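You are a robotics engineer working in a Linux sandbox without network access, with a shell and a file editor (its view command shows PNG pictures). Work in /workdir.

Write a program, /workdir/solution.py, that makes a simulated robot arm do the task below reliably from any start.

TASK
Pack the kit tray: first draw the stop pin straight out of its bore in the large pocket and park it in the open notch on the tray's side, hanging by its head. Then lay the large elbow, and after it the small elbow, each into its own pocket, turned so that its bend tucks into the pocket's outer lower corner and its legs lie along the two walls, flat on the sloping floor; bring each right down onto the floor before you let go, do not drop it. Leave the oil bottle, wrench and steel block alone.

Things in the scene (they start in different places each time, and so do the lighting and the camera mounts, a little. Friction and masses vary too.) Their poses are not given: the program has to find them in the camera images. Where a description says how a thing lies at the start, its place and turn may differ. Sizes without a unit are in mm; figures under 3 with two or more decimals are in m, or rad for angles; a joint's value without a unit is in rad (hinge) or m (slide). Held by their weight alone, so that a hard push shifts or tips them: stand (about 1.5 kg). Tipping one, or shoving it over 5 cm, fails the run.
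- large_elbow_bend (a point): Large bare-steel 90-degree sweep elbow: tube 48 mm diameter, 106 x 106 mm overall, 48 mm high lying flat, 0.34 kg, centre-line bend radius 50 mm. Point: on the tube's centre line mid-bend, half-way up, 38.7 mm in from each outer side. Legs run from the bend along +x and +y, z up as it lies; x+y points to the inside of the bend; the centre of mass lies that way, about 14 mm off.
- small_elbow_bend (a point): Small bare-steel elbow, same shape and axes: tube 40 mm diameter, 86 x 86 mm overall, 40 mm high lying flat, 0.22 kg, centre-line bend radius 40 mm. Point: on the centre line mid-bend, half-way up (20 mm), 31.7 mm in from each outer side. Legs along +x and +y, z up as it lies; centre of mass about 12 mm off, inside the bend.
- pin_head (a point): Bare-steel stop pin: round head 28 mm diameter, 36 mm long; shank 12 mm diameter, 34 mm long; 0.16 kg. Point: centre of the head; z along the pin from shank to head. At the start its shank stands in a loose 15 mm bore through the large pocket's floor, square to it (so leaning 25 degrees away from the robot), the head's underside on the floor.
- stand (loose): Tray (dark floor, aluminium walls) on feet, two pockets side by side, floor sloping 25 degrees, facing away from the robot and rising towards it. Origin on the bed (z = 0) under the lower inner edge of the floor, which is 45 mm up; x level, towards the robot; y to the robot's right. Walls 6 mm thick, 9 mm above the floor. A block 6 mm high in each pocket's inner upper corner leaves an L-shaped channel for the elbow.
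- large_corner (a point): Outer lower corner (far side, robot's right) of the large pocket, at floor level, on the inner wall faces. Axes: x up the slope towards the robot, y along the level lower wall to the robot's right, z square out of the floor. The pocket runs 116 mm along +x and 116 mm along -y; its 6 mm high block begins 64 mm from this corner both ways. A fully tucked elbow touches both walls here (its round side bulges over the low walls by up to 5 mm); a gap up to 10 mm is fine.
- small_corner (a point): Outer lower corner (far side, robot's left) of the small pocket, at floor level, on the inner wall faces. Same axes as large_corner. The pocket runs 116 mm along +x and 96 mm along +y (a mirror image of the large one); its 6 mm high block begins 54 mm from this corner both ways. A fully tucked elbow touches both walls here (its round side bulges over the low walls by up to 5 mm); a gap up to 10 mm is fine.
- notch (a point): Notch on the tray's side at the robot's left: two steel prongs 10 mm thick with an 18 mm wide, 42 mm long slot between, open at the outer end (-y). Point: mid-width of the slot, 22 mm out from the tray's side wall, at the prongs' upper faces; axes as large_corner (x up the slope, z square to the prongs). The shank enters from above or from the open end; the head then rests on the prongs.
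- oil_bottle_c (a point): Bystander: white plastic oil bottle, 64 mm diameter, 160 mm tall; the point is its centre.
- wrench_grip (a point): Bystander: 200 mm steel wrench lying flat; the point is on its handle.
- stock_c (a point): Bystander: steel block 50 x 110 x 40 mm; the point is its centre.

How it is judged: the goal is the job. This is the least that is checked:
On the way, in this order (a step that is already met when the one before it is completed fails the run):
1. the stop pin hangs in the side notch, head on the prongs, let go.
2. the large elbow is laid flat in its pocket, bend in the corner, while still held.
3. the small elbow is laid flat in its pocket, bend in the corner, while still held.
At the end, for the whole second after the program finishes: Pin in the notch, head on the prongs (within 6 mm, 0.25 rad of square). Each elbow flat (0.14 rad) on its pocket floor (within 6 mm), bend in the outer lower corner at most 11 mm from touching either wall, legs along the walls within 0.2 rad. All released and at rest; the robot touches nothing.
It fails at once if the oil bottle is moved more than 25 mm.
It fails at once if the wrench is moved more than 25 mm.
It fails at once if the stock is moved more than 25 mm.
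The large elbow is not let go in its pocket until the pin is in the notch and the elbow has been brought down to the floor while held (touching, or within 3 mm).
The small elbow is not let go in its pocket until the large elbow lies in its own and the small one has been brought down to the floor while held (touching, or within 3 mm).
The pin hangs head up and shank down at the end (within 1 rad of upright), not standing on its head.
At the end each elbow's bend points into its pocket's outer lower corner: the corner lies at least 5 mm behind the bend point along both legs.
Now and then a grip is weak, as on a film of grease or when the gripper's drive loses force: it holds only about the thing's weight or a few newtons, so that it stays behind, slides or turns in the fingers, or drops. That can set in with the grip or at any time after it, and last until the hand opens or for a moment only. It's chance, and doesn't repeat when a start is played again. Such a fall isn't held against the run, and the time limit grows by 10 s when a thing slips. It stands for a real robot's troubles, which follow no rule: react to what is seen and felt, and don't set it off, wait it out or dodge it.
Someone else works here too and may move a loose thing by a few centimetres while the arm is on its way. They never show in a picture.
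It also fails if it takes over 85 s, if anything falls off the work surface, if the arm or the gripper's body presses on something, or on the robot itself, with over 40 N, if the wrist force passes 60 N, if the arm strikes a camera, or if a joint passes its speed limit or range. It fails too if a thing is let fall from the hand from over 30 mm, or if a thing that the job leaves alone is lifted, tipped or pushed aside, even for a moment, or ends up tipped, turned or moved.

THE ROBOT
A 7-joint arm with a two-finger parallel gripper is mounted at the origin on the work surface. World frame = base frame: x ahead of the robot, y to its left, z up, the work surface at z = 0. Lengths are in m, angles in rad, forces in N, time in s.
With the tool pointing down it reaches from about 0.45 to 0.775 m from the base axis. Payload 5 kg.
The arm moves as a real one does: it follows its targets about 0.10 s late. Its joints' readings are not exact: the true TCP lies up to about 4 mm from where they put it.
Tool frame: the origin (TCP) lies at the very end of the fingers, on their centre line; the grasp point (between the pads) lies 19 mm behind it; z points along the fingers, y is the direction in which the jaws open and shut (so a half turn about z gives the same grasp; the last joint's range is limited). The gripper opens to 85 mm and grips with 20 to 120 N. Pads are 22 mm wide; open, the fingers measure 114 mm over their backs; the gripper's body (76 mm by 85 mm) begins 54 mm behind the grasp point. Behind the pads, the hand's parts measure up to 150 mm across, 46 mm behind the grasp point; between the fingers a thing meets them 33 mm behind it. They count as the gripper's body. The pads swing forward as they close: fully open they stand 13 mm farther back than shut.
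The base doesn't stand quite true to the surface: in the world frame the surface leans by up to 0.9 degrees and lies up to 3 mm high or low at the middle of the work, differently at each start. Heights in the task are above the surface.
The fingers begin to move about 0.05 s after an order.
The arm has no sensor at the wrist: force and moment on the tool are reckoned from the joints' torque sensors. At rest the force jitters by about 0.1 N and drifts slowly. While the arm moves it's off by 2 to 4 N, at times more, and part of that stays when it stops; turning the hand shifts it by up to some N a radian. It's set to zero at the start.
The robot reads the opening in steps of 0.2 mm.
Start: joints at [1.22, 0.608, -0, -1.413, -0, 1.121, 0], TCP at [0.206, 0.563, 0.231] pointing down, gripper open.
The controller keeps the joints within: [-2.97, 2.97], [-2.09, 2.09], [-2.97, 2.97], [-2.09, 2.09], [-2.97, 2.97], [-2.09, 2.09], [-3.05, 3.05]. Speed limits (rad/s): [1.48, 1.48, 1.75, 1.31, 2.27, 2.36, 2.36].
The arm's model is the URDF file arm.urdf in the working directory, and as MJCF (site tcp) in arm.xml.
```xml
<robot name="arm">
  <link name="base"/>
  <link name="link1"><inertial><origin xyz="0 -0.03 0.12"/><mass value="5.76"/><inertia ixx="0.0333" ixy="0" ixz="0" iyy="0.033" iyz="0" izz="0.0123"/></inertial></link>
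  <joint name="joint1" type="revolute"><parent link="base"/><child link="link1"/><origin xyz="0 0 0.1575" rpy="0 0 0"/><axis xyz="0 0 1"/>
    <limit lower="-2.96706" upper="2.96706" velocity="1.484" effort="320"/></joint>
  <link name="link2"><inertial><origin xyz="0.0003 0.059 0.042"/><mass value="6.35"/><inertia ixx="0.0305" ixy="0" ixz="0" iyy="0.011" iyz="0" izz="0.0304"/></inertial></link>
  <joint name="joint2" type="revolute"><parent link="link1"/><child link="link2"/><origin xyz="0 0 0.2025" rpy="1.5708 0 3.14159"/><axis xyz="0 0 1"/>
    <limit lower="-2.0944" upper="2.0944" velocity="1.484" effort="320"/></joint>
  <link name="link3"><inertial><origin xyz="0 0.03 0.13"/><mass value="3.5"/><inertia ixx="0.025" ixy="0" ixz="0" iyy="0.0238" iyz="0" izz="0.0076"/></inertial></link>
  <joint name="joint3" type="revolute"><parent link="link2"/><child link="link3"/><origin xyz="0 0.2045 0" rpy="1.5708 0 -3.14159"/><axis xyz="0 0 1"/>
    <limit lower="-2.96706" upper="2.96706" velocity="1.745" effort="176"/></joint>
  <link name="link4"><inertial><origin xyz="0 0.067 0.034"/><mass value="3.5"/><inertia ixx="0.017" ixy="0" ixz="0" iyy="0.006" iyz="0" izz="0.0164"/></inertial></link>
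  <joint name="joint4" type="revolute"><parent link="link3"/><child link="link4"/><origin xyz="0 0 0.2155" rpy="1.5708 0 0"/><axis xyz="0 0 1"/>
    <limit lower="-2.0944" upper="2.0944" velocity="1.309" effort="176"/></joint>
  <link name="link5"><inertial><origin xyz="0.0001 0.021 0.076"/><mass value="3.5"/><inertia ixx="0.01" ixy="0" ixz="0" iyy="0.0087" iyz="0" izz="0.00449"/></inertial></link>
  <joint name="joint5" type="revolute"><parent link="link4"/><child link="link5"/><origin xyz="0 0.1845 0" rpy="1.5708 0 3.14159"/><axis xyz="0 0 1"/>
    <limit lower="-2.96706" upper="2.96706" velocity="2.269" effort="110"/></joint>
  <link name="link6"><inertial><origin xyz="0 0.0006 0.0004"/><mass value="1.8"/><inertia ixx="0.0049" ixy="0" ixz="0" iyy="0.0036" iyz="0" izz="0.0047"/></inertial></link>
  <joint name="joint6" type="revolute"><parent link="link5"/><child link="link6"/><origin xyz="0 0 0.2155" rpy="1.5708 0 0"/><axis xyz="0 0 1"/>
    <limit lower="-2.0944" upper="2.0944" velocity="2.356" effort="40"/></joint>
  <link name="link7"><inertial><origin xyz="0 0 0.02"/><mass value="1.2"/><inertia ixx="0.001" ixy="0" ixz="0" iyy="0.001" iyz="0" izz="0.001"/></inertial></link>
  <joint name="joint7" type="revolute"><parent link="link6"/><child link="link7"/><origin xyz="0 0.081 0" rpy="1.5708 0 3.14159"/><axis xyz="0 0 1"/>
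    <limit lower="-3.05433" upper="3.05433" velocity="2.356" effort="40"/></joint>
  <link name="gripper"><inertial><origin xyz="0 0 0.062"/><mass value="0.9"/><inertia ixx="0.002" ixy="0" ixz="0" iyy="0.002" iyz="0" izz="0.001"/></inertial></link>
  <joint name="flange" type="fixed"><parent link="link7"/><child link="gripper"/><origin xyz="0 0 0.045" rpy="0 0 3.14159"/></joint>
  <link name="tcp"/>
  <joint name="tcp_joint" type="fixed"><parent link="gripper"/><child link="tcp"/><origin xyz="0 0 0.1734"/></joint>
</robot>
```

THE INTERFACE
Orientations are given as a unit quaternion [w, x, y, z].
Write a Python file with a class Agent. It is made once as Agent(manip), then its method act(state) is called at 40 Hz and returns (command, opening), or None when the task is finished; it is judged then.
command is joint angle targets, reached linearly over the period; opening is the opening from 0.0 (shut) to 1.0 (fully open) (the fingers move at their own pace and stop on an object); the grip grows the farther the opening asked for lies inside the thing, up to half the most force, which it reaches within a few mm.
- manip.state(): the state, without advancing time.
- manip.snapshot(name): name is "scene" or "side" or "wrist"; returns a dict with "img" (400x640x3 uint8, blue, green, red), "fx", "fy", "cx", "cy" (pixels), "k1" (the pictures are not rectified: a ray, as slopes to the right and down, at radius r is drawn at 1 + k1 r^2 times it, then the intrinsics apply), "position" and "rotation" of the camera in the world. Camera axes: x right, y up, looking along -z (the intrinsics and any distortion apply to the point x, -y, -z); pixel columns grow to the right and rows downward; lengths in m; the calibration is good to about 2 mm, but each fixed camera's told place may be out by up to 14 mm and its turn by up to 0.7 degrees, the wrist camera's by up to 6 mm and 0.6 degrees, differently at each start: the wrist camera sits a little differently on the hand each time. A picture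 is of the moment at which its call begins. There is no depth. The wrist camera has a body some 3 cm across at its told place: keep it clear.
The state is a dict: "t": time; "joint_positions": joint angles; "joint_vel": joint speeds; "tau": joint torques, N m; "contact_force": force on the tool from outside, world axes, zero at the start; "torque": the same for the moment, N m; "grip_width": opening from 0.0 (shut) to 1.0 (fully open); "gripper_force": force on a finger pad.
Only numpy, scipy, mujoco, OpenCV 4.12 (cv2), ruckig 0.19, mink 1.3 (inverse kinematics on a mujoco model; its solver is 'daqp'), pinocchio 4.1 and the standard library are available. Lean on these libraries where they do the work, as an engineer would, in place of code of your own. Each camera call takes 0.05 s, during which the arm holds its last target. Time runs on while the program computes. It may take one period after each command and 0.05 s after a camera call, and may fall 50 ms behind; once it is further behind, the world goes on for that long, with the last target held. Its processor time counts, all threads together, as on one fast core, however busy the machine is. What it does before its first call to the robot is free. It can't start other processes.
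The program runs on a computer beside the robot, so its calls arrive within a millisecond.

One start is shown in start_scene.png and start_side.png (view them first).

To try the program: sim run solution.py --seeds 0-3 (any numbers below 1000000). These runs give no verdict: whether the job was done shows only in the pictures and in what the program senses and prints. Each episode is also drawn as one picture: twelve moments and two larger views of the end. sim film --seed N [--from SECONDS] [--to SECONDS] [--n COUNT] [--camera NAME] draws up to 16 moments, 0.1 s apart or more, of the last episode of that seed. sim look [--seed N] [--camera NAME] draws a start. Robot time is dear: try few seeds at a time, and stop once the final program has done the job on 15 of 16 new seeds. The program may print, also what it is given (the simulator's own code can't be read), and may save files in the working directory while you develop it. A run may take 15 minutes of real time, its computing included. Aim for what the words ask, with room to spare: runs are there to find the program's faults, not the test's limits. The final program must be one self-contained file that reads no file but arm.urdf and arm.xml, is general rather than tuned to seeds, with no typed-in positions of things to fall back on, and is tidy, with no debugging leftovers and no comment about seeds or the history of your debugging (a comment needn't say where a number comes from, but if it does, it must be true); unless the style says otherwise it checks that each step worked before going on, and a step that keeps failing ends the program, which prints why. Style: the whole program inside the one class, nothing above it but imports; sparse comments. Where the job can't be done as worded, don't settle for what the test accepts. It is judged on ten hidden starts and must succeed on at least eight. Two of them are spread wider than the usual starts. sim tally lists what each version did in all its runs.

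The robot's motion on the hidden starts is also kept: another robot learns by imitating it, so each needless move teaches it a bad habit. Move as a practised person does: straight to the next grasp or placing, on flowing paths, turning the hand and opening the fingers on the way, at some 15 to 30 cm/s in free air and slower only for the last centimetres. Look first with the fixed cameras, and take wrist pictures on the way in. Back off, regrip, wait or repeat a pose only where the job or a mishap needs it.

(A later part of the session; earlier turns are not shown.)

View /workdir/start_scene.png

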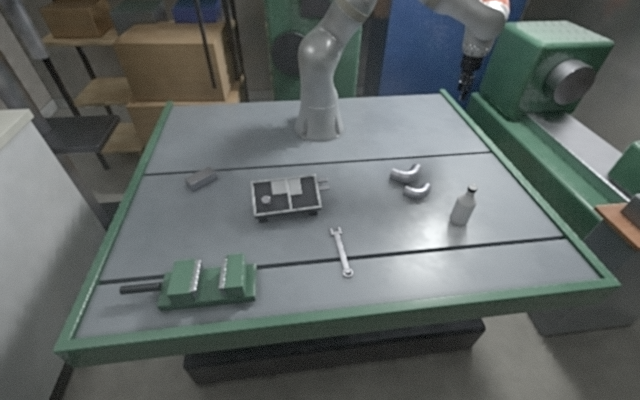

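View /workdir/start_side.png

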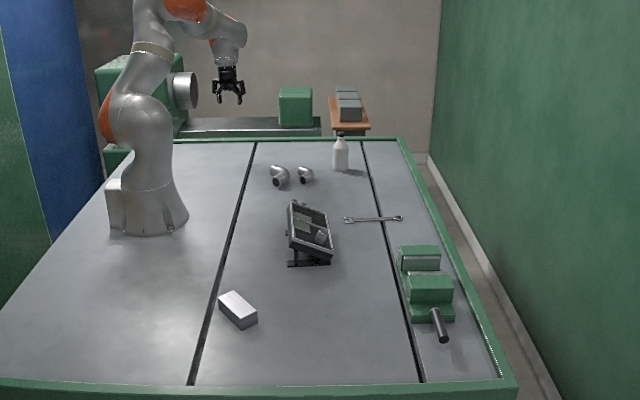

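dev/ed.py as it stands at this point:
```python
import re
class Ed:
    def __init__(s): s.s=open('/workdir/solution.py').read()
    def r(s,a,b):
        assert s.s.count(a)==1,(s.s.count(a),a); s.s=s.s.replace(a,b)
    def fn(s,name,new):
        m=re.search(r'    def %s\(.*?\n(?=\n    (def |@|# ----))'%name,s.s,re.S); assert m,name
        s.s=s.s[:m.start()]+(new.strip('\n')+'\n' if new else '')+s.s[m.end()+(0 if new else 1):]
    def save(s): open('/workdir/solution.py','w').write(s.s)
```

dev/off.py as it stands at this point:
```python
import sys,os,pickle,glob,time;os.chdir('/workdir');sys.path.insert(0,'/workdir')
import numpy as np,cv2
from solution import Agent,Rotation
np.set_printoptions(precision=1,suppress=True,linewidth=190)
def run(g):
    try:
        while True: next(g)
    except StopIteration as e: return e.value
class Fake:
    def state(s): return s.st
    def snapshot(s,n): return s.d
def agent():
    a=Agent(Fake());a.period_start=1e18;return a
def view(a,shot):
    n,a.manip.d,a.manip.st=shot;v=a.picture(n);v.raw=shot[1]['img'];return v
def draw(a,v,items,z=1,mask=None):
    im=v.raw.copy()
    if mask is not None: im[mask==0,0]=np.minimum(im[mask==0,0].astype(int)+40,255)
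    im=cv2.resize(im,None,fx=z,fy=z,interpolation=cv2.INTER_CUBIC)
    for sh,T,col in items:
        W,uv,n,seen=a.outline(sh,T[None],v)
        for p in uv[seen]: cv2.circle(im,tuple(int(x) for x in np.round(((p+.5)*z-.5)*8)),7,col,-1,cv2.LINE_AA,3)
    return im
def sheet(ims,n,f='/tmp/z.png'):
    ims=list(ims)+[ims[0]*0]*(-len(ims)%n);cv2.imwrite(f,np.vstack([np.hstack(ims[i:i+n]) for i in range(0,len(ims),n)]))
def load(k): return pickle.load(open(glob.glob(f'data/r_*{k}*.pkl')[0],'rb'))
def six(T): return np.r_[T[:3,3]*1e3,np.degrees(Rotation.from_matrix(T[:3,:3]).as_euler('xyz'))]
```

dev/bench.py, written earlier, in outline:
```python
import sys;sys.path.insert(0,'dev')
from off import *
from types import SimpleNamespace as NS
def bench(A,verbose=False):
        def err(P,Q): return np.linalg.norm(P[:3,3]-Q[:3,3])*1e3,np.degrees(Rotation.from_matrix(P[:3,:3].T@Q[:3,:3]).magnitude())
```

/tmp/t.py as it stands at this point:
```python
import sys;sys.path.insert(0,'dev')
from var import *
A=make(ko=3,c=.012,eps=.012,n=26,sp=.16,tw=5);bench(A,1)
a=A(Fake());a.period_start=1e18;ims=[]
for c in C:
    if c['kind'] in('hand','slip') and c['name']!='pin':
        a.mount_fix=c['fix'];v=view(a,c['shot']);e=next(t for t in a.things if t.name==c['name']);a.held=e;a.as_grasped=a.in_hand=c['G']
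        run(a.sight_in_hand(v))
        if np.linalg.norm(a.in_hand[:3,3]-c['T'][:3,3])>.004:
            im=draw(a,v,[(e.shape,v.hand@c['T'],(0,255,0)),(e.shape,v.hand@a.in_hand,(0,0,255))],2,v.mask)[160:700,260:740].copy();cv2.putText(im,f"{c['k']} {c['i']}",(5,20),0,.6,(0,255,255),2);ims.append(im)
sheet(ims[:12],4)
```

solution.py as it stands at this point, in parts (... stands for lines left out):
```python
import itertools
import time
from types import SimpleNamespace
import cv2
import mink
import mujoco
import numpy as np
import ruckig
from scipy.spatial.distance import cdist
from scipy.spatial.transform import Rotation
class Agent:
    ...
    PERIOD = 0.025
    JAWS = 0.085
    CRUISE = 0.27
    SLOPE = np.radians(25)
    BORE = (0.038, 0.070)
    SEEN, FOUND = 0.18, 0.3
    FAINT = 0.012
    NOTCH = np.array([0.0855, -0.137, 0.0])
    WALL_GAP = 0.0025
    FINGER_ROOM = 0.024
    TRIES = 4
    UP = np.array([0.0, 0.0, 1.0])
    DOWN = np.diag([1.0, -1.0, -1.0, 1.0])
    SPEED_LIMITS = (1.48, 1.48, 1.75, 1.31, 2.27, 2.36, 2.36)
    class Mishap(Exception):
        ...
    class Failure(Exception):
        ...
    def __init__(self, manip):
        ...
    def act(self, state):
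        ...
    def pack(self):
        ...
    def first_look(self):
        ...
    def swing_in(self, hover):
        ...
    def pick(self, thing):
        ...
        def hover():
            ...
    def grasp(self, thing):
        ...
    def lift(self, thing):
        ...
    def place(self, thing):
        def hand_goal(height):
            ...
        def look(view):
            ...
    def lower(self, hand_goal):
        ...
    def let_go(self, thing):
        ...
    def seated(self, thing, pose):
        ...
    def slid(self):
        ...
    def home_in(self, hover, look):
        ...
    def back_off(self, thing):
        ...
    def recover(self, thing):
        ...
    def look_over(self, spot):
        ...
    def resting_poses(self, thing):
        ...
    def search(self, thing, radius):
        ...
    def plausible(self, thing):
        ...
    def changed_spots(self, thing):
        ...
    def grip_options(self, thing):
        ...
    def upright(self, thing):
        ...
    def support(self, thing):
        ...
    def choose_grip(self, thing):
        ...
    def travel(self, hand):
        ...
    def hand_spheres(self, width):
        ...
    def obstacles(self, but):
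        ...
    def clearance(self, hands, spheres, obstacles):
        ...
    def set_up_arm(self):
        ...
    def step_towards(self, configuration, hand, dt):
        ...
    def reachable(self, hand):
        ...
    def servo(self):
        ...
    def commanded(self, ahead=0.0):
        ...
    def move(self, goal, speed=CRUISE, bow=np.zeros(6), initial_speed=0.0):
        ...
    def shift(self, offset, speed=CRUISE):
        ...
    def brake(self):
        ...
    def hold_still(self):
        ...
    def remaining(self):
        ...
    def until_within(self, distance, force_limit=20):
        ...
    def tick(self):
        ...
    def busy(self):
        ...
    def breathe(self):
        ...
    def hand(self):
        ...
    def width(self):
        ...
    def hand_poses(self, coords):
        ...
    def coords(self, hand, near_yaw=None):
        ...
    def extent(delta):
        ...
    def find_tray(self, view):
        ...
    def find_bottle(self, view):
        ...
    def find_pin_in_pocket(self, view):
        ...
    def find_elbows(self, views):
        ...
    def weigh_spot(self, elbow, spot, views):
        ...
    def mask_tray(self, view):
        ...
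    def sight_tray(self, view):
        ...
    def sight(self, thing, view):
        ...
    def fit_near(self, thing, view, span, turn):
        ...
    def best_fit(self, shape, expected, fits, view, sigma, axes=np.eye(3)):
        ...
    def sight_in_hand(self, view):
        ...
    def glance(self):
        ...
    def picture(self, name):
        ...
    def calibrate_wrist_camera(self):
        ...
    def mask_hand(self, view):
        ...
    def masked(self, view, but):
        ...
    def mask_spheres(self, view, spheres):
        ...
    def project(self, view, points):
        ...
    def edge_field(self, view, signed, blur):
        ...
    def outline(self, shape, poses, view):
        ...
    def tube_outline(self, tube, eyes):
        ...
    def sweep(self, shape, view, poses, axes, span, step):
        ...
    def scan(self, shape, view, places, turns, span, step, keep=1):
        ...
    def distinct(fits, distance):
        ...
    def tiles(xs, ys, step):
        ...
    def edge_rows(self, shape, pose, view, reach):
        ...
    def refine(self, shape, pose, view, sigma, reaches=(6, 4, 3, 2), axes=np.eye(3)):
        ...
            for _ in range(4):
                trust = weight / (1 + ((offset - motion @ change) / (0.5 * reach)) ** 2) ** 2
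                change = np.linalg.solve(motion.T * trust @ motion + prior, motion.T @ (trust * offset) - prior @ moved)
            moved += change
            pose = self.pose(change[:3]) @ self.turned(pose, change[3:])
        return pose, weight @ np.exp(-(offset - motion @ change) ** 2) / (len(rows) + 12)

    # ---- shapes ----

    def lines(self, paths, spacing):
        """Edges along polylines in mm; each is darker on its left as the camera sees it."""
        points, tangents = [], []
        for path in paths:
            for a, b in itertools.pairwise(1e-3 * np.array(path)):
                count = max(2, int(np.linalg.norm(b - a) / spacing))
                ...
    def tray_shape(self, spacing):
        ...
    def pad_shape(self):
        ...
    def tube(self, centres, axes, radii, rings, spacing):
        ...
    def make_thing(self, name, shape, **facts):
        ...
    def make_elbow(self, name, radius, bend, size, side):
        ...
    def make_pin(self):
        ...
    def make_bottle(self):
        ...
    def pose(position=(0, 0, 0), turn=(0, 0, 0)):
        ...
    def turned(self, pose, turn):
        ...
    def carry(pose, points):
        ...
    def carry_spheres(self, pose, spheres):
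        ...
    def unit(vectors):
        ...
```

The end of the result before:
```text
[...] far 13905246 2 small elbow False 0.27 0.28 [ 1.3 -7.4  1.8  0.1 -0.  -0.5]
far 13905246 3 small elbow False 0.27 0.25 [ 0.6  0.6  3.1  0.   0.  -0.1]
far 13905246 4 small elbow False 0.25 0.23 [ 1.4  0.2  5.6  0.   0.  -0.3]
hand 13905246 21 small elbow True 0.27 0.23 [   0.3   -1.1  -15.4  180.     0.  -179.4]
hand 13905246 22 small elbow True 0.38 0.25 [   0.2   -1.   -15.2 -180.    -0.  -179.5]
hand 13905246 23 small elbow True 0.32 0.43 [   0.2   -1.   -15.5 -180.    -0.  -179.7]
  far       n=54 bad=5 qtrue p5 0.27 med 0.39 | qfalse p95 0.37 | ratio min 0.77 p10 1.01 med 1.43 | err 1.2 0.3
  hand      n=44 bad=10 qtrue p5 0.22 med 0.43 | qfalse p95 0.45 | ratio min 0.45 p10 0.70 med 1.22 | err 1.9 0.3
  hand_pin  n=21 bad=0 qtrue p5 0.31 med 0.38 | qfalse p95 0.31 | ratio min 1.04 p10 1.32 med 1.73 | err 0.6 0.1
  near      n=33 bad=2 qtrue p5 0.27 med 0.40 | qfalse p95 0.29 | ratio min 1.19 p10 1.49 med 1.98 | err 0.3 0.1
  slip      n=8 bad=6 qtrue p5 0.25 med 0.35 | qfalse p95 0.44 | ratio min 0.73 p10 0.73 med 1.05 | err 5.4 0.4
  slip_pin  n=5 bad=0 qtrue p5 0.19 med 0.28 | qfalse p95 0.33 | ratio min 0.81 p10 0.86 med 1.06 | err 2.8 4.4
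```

```bash
cd /workdir; export OPENBLAS_NUM_THREADS=1; cat > /tmp/e.py <<'E'
import sys;sys.path.insert(0,'dev')
from ed import Ed
e=Ed()
e.r("max(slide[2], -3 * slide[2]) / 0.06) / (3 if self.faltered else 1)","max(slide[2], -slide[2] * (4 if self.faltered else 1)) / 0.03) / (5 if self.faltered else 1)")
e.r('''        if not (yield from self.lower(hand_goal)):
            yield from look((yield from self.glance()))
            if not self.seated(thing, self.hand() @ self.in_hand):
                raise self.Mishap("it did not come down in its place")
''','''        yield from self.lower(thing, hand_goal(0))
''')
e.fn('lower','''
    def lower(self, thing, seat):
        """Lowers the held thing square to the floor, creeping the last of the way until the floor is felt."""
        normal = self.tray.pose[:3, 2]
        margin = 0.010 if self.faltered else 0.005
        careful = thing is self.pin and (self.faltered or self.slid() > 0.004)
        self.move(self.coords(self.pose(margin * normal) @ seat, self.goal[5]), speed=0.035 if careful else 0.11)
        firm = self.state["gripper_force"] > 35
        pushes, creeping = [], False
        while self.strokes:
            yield from self.tick()
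            if not creeping and self.remaining() < 0.003:
                self.shift(-(margin + 0.007 + self.slid()) * normal, speed=0.01)
                creeping = True
            height = (self.hand()[:3, 3] - seat[:3, 3]) @ normal
            if firm and self.state["gripper_force"] < 35 and height > 0.015:
                raise self.Mishap("the grip faltered")
            push = self.state["contact_force"] @ normal
            if pushes and push - np.median(pushes[-12:]) > (3 if height < margin + 0.002 else 6):
                self.hold_still()
                if height > 0.018:
                    thing.target = thing.target @ self.pose((0.003 * (-2) ** thing.mishaps, 0, 0))
                    raise self.Mishap("it met something above the floor")
                self.in_hand = np.linalg.inv(self.hand()) @ self.pose(-height * normal) @ self.hand() @ self.in_hand
                return
            pushes.append(push)
        raise self.Mishap("the floor was not felt")
''')
e.r("abs(self.width() - thing.width) > 0.007","abs(self.width() + self.PAD_GIVE - thing.width) > 0.005")
e.r("    NOTCH =","    PAD_GIVE = 0.0025\n    NOTCH =")
e.r("(self.width() + 0.016)","(self.width() + 0.014)")
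e.save()
E
python /tmp/e.py; cat > dev/srch.py <<'E'
import sys;sys.path.insert(0,'dev')
from off import *
r=pickle.load(open(sys.argv[1],'rb'));nm=sys.argv[2];ims=[]
L=r['log'];ts=np.array([x[0]['t'] for x in L])
for i,s in enumerate(r['shots']):
    x=L[min(np.searchsorted(ts,s[2]['t']+.01),len(L)-1)];x0=L[np.searchsorted(ts,s[2]['t']-.03)]
    if 'search' not in x0[2] or s[0]!='wrist': continue
    a=agent();a.mount_fix=r['fix'];a.tray.pose=x0[4];v=view(a,s)
    for t in a.things: t.pose=r['poses'][t.name]
    e=next(t for t in a.things if t.name==nm);e.pose=v.hand.copy();e.lost=True
    def gl():
        return v;yield
    a.glance=gl;fn=a.fit_near;out=[]
    def F(t,*k):
        T,q=yield from fn(t,*k);out.append((round(q,2),int(t.on_tray),*six(T)[:2].astype(int).tolist()));return T,q
    a.fit_near=F;t0=time.time();ok=run(a.search(e,.25));print(i,ok,round(time.time()-t0,2),sorted(out)[::-1][:6])
    ims.append(draw(a,v,[(e.shape,e.pose,(0,0,255))] if ok else []))
sheet(ims,3)
E
python dev/srch.py data/b1/r_13628291.pkl "small elbow"
```

View /tmp/z.png

```text
34 True 0.92 [(np.float64(0.32), 1, 657, -20), (np.float64(0.32), 0, 653, 205), (np.float64(0.31), 0, 556, -66), (np.float64(0.3), 0, 799, 107), (np.float64(0.28), 0, 684, 412), (np.float64(0.28), 0, 642, 350)]
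35 False 1.17 [(np.float64(0.29), 1, 626, -62), (np.float64(0.28), 1, 626, -62), (np.float64(0.27), 0, 613, -72), (np.float64(0.25), 0, 652, 204), (np.float64(0.21), 0, 368, 224), (np.float64(0.2), 0, 368, 224)]
37 True 1.28 [(np.float64(0.44), 0, 635, -221), (np.float64(0.4), 0, 667, -118), (np.float64(0.37), 1, 602, -215), (np.float64(0.35), 1, 653, -108), (np.float64(0.35), 1, 602, -215), (np.float64(0.33), 0, 582, -276)]
43 True 1.15 [(np.float64(0.36), 0, 473, -45), (np.float64(0.33), 1, 617, -157), (np.float64(0.33), 1, 616, -159), (np.float64(0.33), 0, 552, -223), (np.float64(0.33), 0, 552, -223), (np.float64(0.32), 0, 547, 14)]
44 True 1.38 [(np.float64(0.48), 1, 557, -183), (np.float64(0.47), 0, 575, -159), (np.float64(0.44), 1, 612, -163), (np.float64(0.36), 1, 611, -207), (np.float64(0.36), 1, 608, -214), (np.float64(0.36), 0, 595, -219)]
49 True 1.0 [(np.float64(0.45), 1, 610, -110), (np.float64(0.38), 0, 665, -120), (np.float64(0.33), 0, 579, -100), (np.float64(0.32), 0, 673, 213), (np.float64(0.3), 0, 793, -37), (np.float64(0.29), 1, 640, -52)]
50 True 1.38 [(np.float64(0.41), 0, 656, 202), (np.float64(0.28), 1, 591, -231), (np.float64(0.28), 1, 550, -165), (np.float64(0.27), 1, 602, -127), (np.float64(0.23), 1, 645, -204), (np.float64(0.23), 1, 635, -89)]
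```

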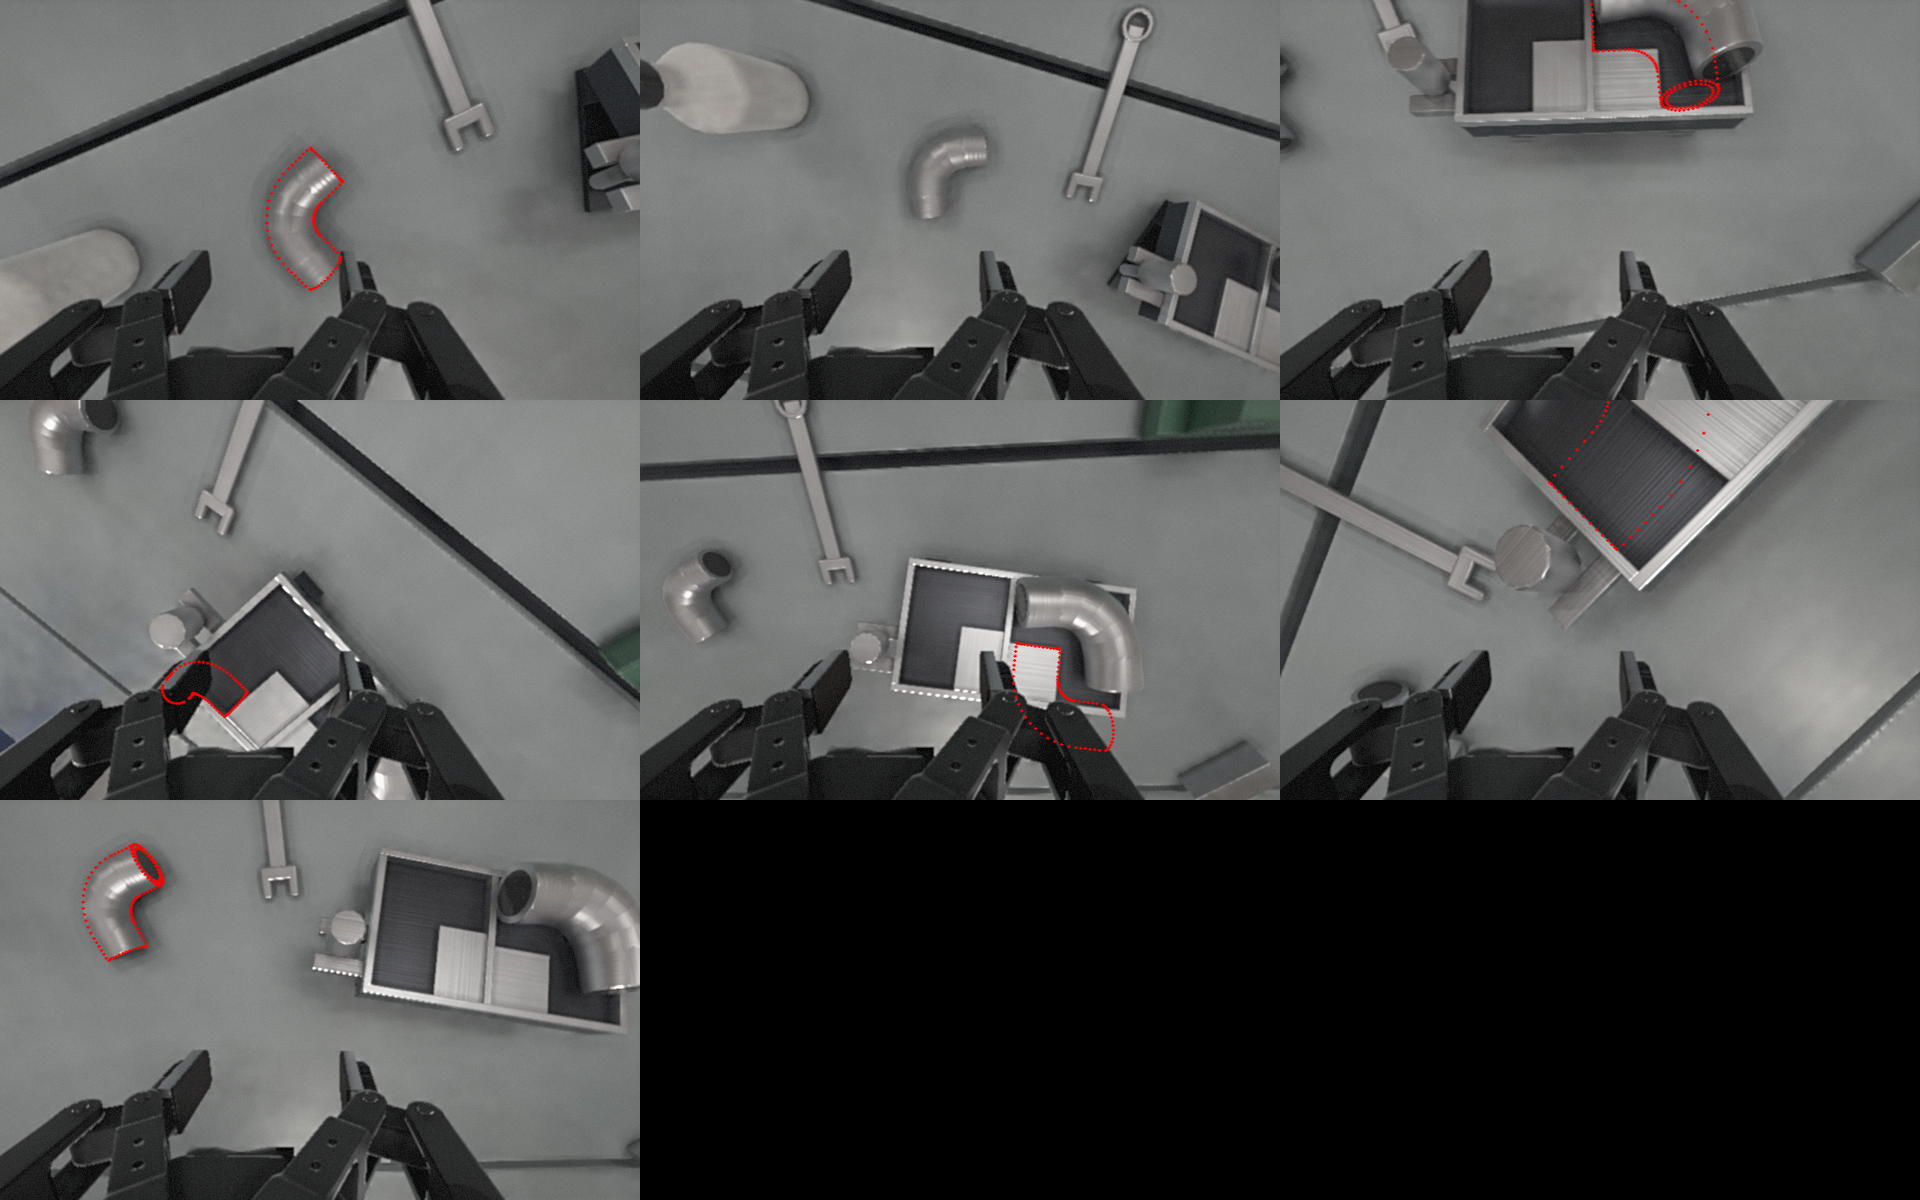

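```bash
cd /workdir; export OPENBLAS_NUM_THREADS=1; cat > /tmp/e.py <<'E'
import sys;sys.path.insert(0,'dev')
from ed import Ed
e=Ed()
e.r('''    # ---- shapes ----
''','''    def roundness(self, shape, pose, view):
        """How much of the inside of a tube's outline is shaded as a round body: across it, not along it."""
        count = np.sum(shape.radii == shape.radii.max())
        pixels = self.outline(shape, pose[None], view)[1][0]
        sides = pixels[:count], pixels[len(shape.radii):][:count]
        grid = np.linspace(*sides, 10)[1:-1].astype(np.float32)
        grey = cv2.remap(cv2.blur(view.image[..., 0], (3, 3)), grid, None, cv2.INTER_LINEAR)
        inside = cv2.remap(view.mask, grid, None, cv2.INTER_NEAREST)
        across, along = np.square(np.gradient(cv2.blur(grey, (3, 1))))
        return np.mean(inside * (across - along) / (across + along + 0.025 ** 2))

    # ---- shapes ----
''')
e.save()
E
python /tmp/e.py; sed -i 's/out.append((round(q,2),/out.append((round(float(q),2),round(float(a.roundness(e.shape,T,k[0])),2),/' dev/srch.py; python dev/srch.py data/b1/r_13628291.pkl "small elbow"; cat > /tmp/t.py <<'E'
import sys;sys.path.insert(0,'dev')
from bench import *
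a=agent();R={}
for c in C:
    if c['kind'] in('near','far'):
        a.mount_fix=c['fix'];v=view(a,c['shot']);e=next(t for t in a.things if t.name==c['name'])
        T,q=a.refine(e.shape,c['T'],v,(.005,.005,.002,.005,.005,.1));R.setdefault(c['kind'],[]).append(a.roundness(e.shape,T,v))
for k,x in R.items():print(k,np.sort(x)*100)
E
python /tmp/t.py
```

```text
34 True 0.77 [(0.32, 0.7, 0, 653, 205), (0.32, 0.02, 1, 657, -20), (0.31, 0.05, 0, 556, -66), (0.3, 0.15, 0, 799, 107), (0.28, 0.01, 0, 642, 350), (0.28, 0.0, 0, 684, 412)]
35 False 0.92 [(0.29, 0.41, 1, 626, -62), (0.28, 0.4, 1, 626, -62), (0.27, 0.19, 0, 613, -72), (0.25, 0.69, 0, 652, 204), (0.21, 0.0, 0, 368, 224), (0.2, 0.0, 0, 368, 224)]
37 True 1.12 [(0.44, 0.16, 0, 635, -221), (0.4, 0.08, 0, 667, -118), (0.37, 0.28, 1, 602, -215), (0.35, 0.3, 1, 602, -215), (0.35, 0.18, 1, 653, -108), (0.33, -0.07, 0, 582, -276)]
43 True 0.98 [(0.36, -0.08, 0, 473, -45), (0.33, 0.11, 1, 617, -157), (0.33, 0.1, 1, 616, -159), (0.33, 0.03, 0, 552, -223), (0.33, 0.03, 0, 552, -223), (0.32, -0.03, 0, 547, 14)]
44 True 1.02 [(0.48, 0.07, 1, 557, -183), (0.47, 0.1, 0, 575, -159), (0.44, 0.0, 1, 612, -163), (0.36, 0.29, 1, 611, -207), (0.36, 0.27, 1, 608, -214), (0.36, 0.09, 0, 595, -219)]
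49 True 0.72 [(0.45, -0.09, 1, 610, -110), (0.38, -0.13, 0, 665, -120), (0.33, 0.2, 0, 579, -100), (0.32, 0.0, 0, 673, 213), (0.3, 0.15, 0, 793, -37), (0.29, 0.14, 1, 640, -52)]
50 True 1.1 [(0.41, 0.57, 0, 656, 202), (0.28, 0.28, 1, 550, -165), (0.28, 0.03, 1, 591, -231), (0.27, 0.13, 1, 602, -127), (0.23, 0.52, 1, 635, -89), (0.23, 0.23, 0, 588, -178)]
far [30.7 33.3 38.1 39.9 45.2 49.5 54.8 55.8 58.2 58.5 60.2 62.5 62.8 62.9 63.6 63.8 64.  64.7 65.2 65.5 67.1 67.2 67.2 67.4 67.8 68.6 68.9 69.1 69.2 72.2 73.5 74.4 75.  75.2 75.5 75.6 75.8
 76.3 76.5 77.3 77.5 77.5 78.  79.  79.2 80.2 80.6 80.8 81.7 81.8 82.4 83.9 85.5 87.2]
near [24.9 43.6 43.9 45.1 46.3 46.8 47.8 48.1 50.7 50.8 51.  51.3 51.9 53.  53.9 54.2 54.8 55.9 57.4 58.1 58.7 60.1 60.9 62.5 62.8 63.4 63.5 63.7 64.6 65.2 65.7 65.8 69.7]
```

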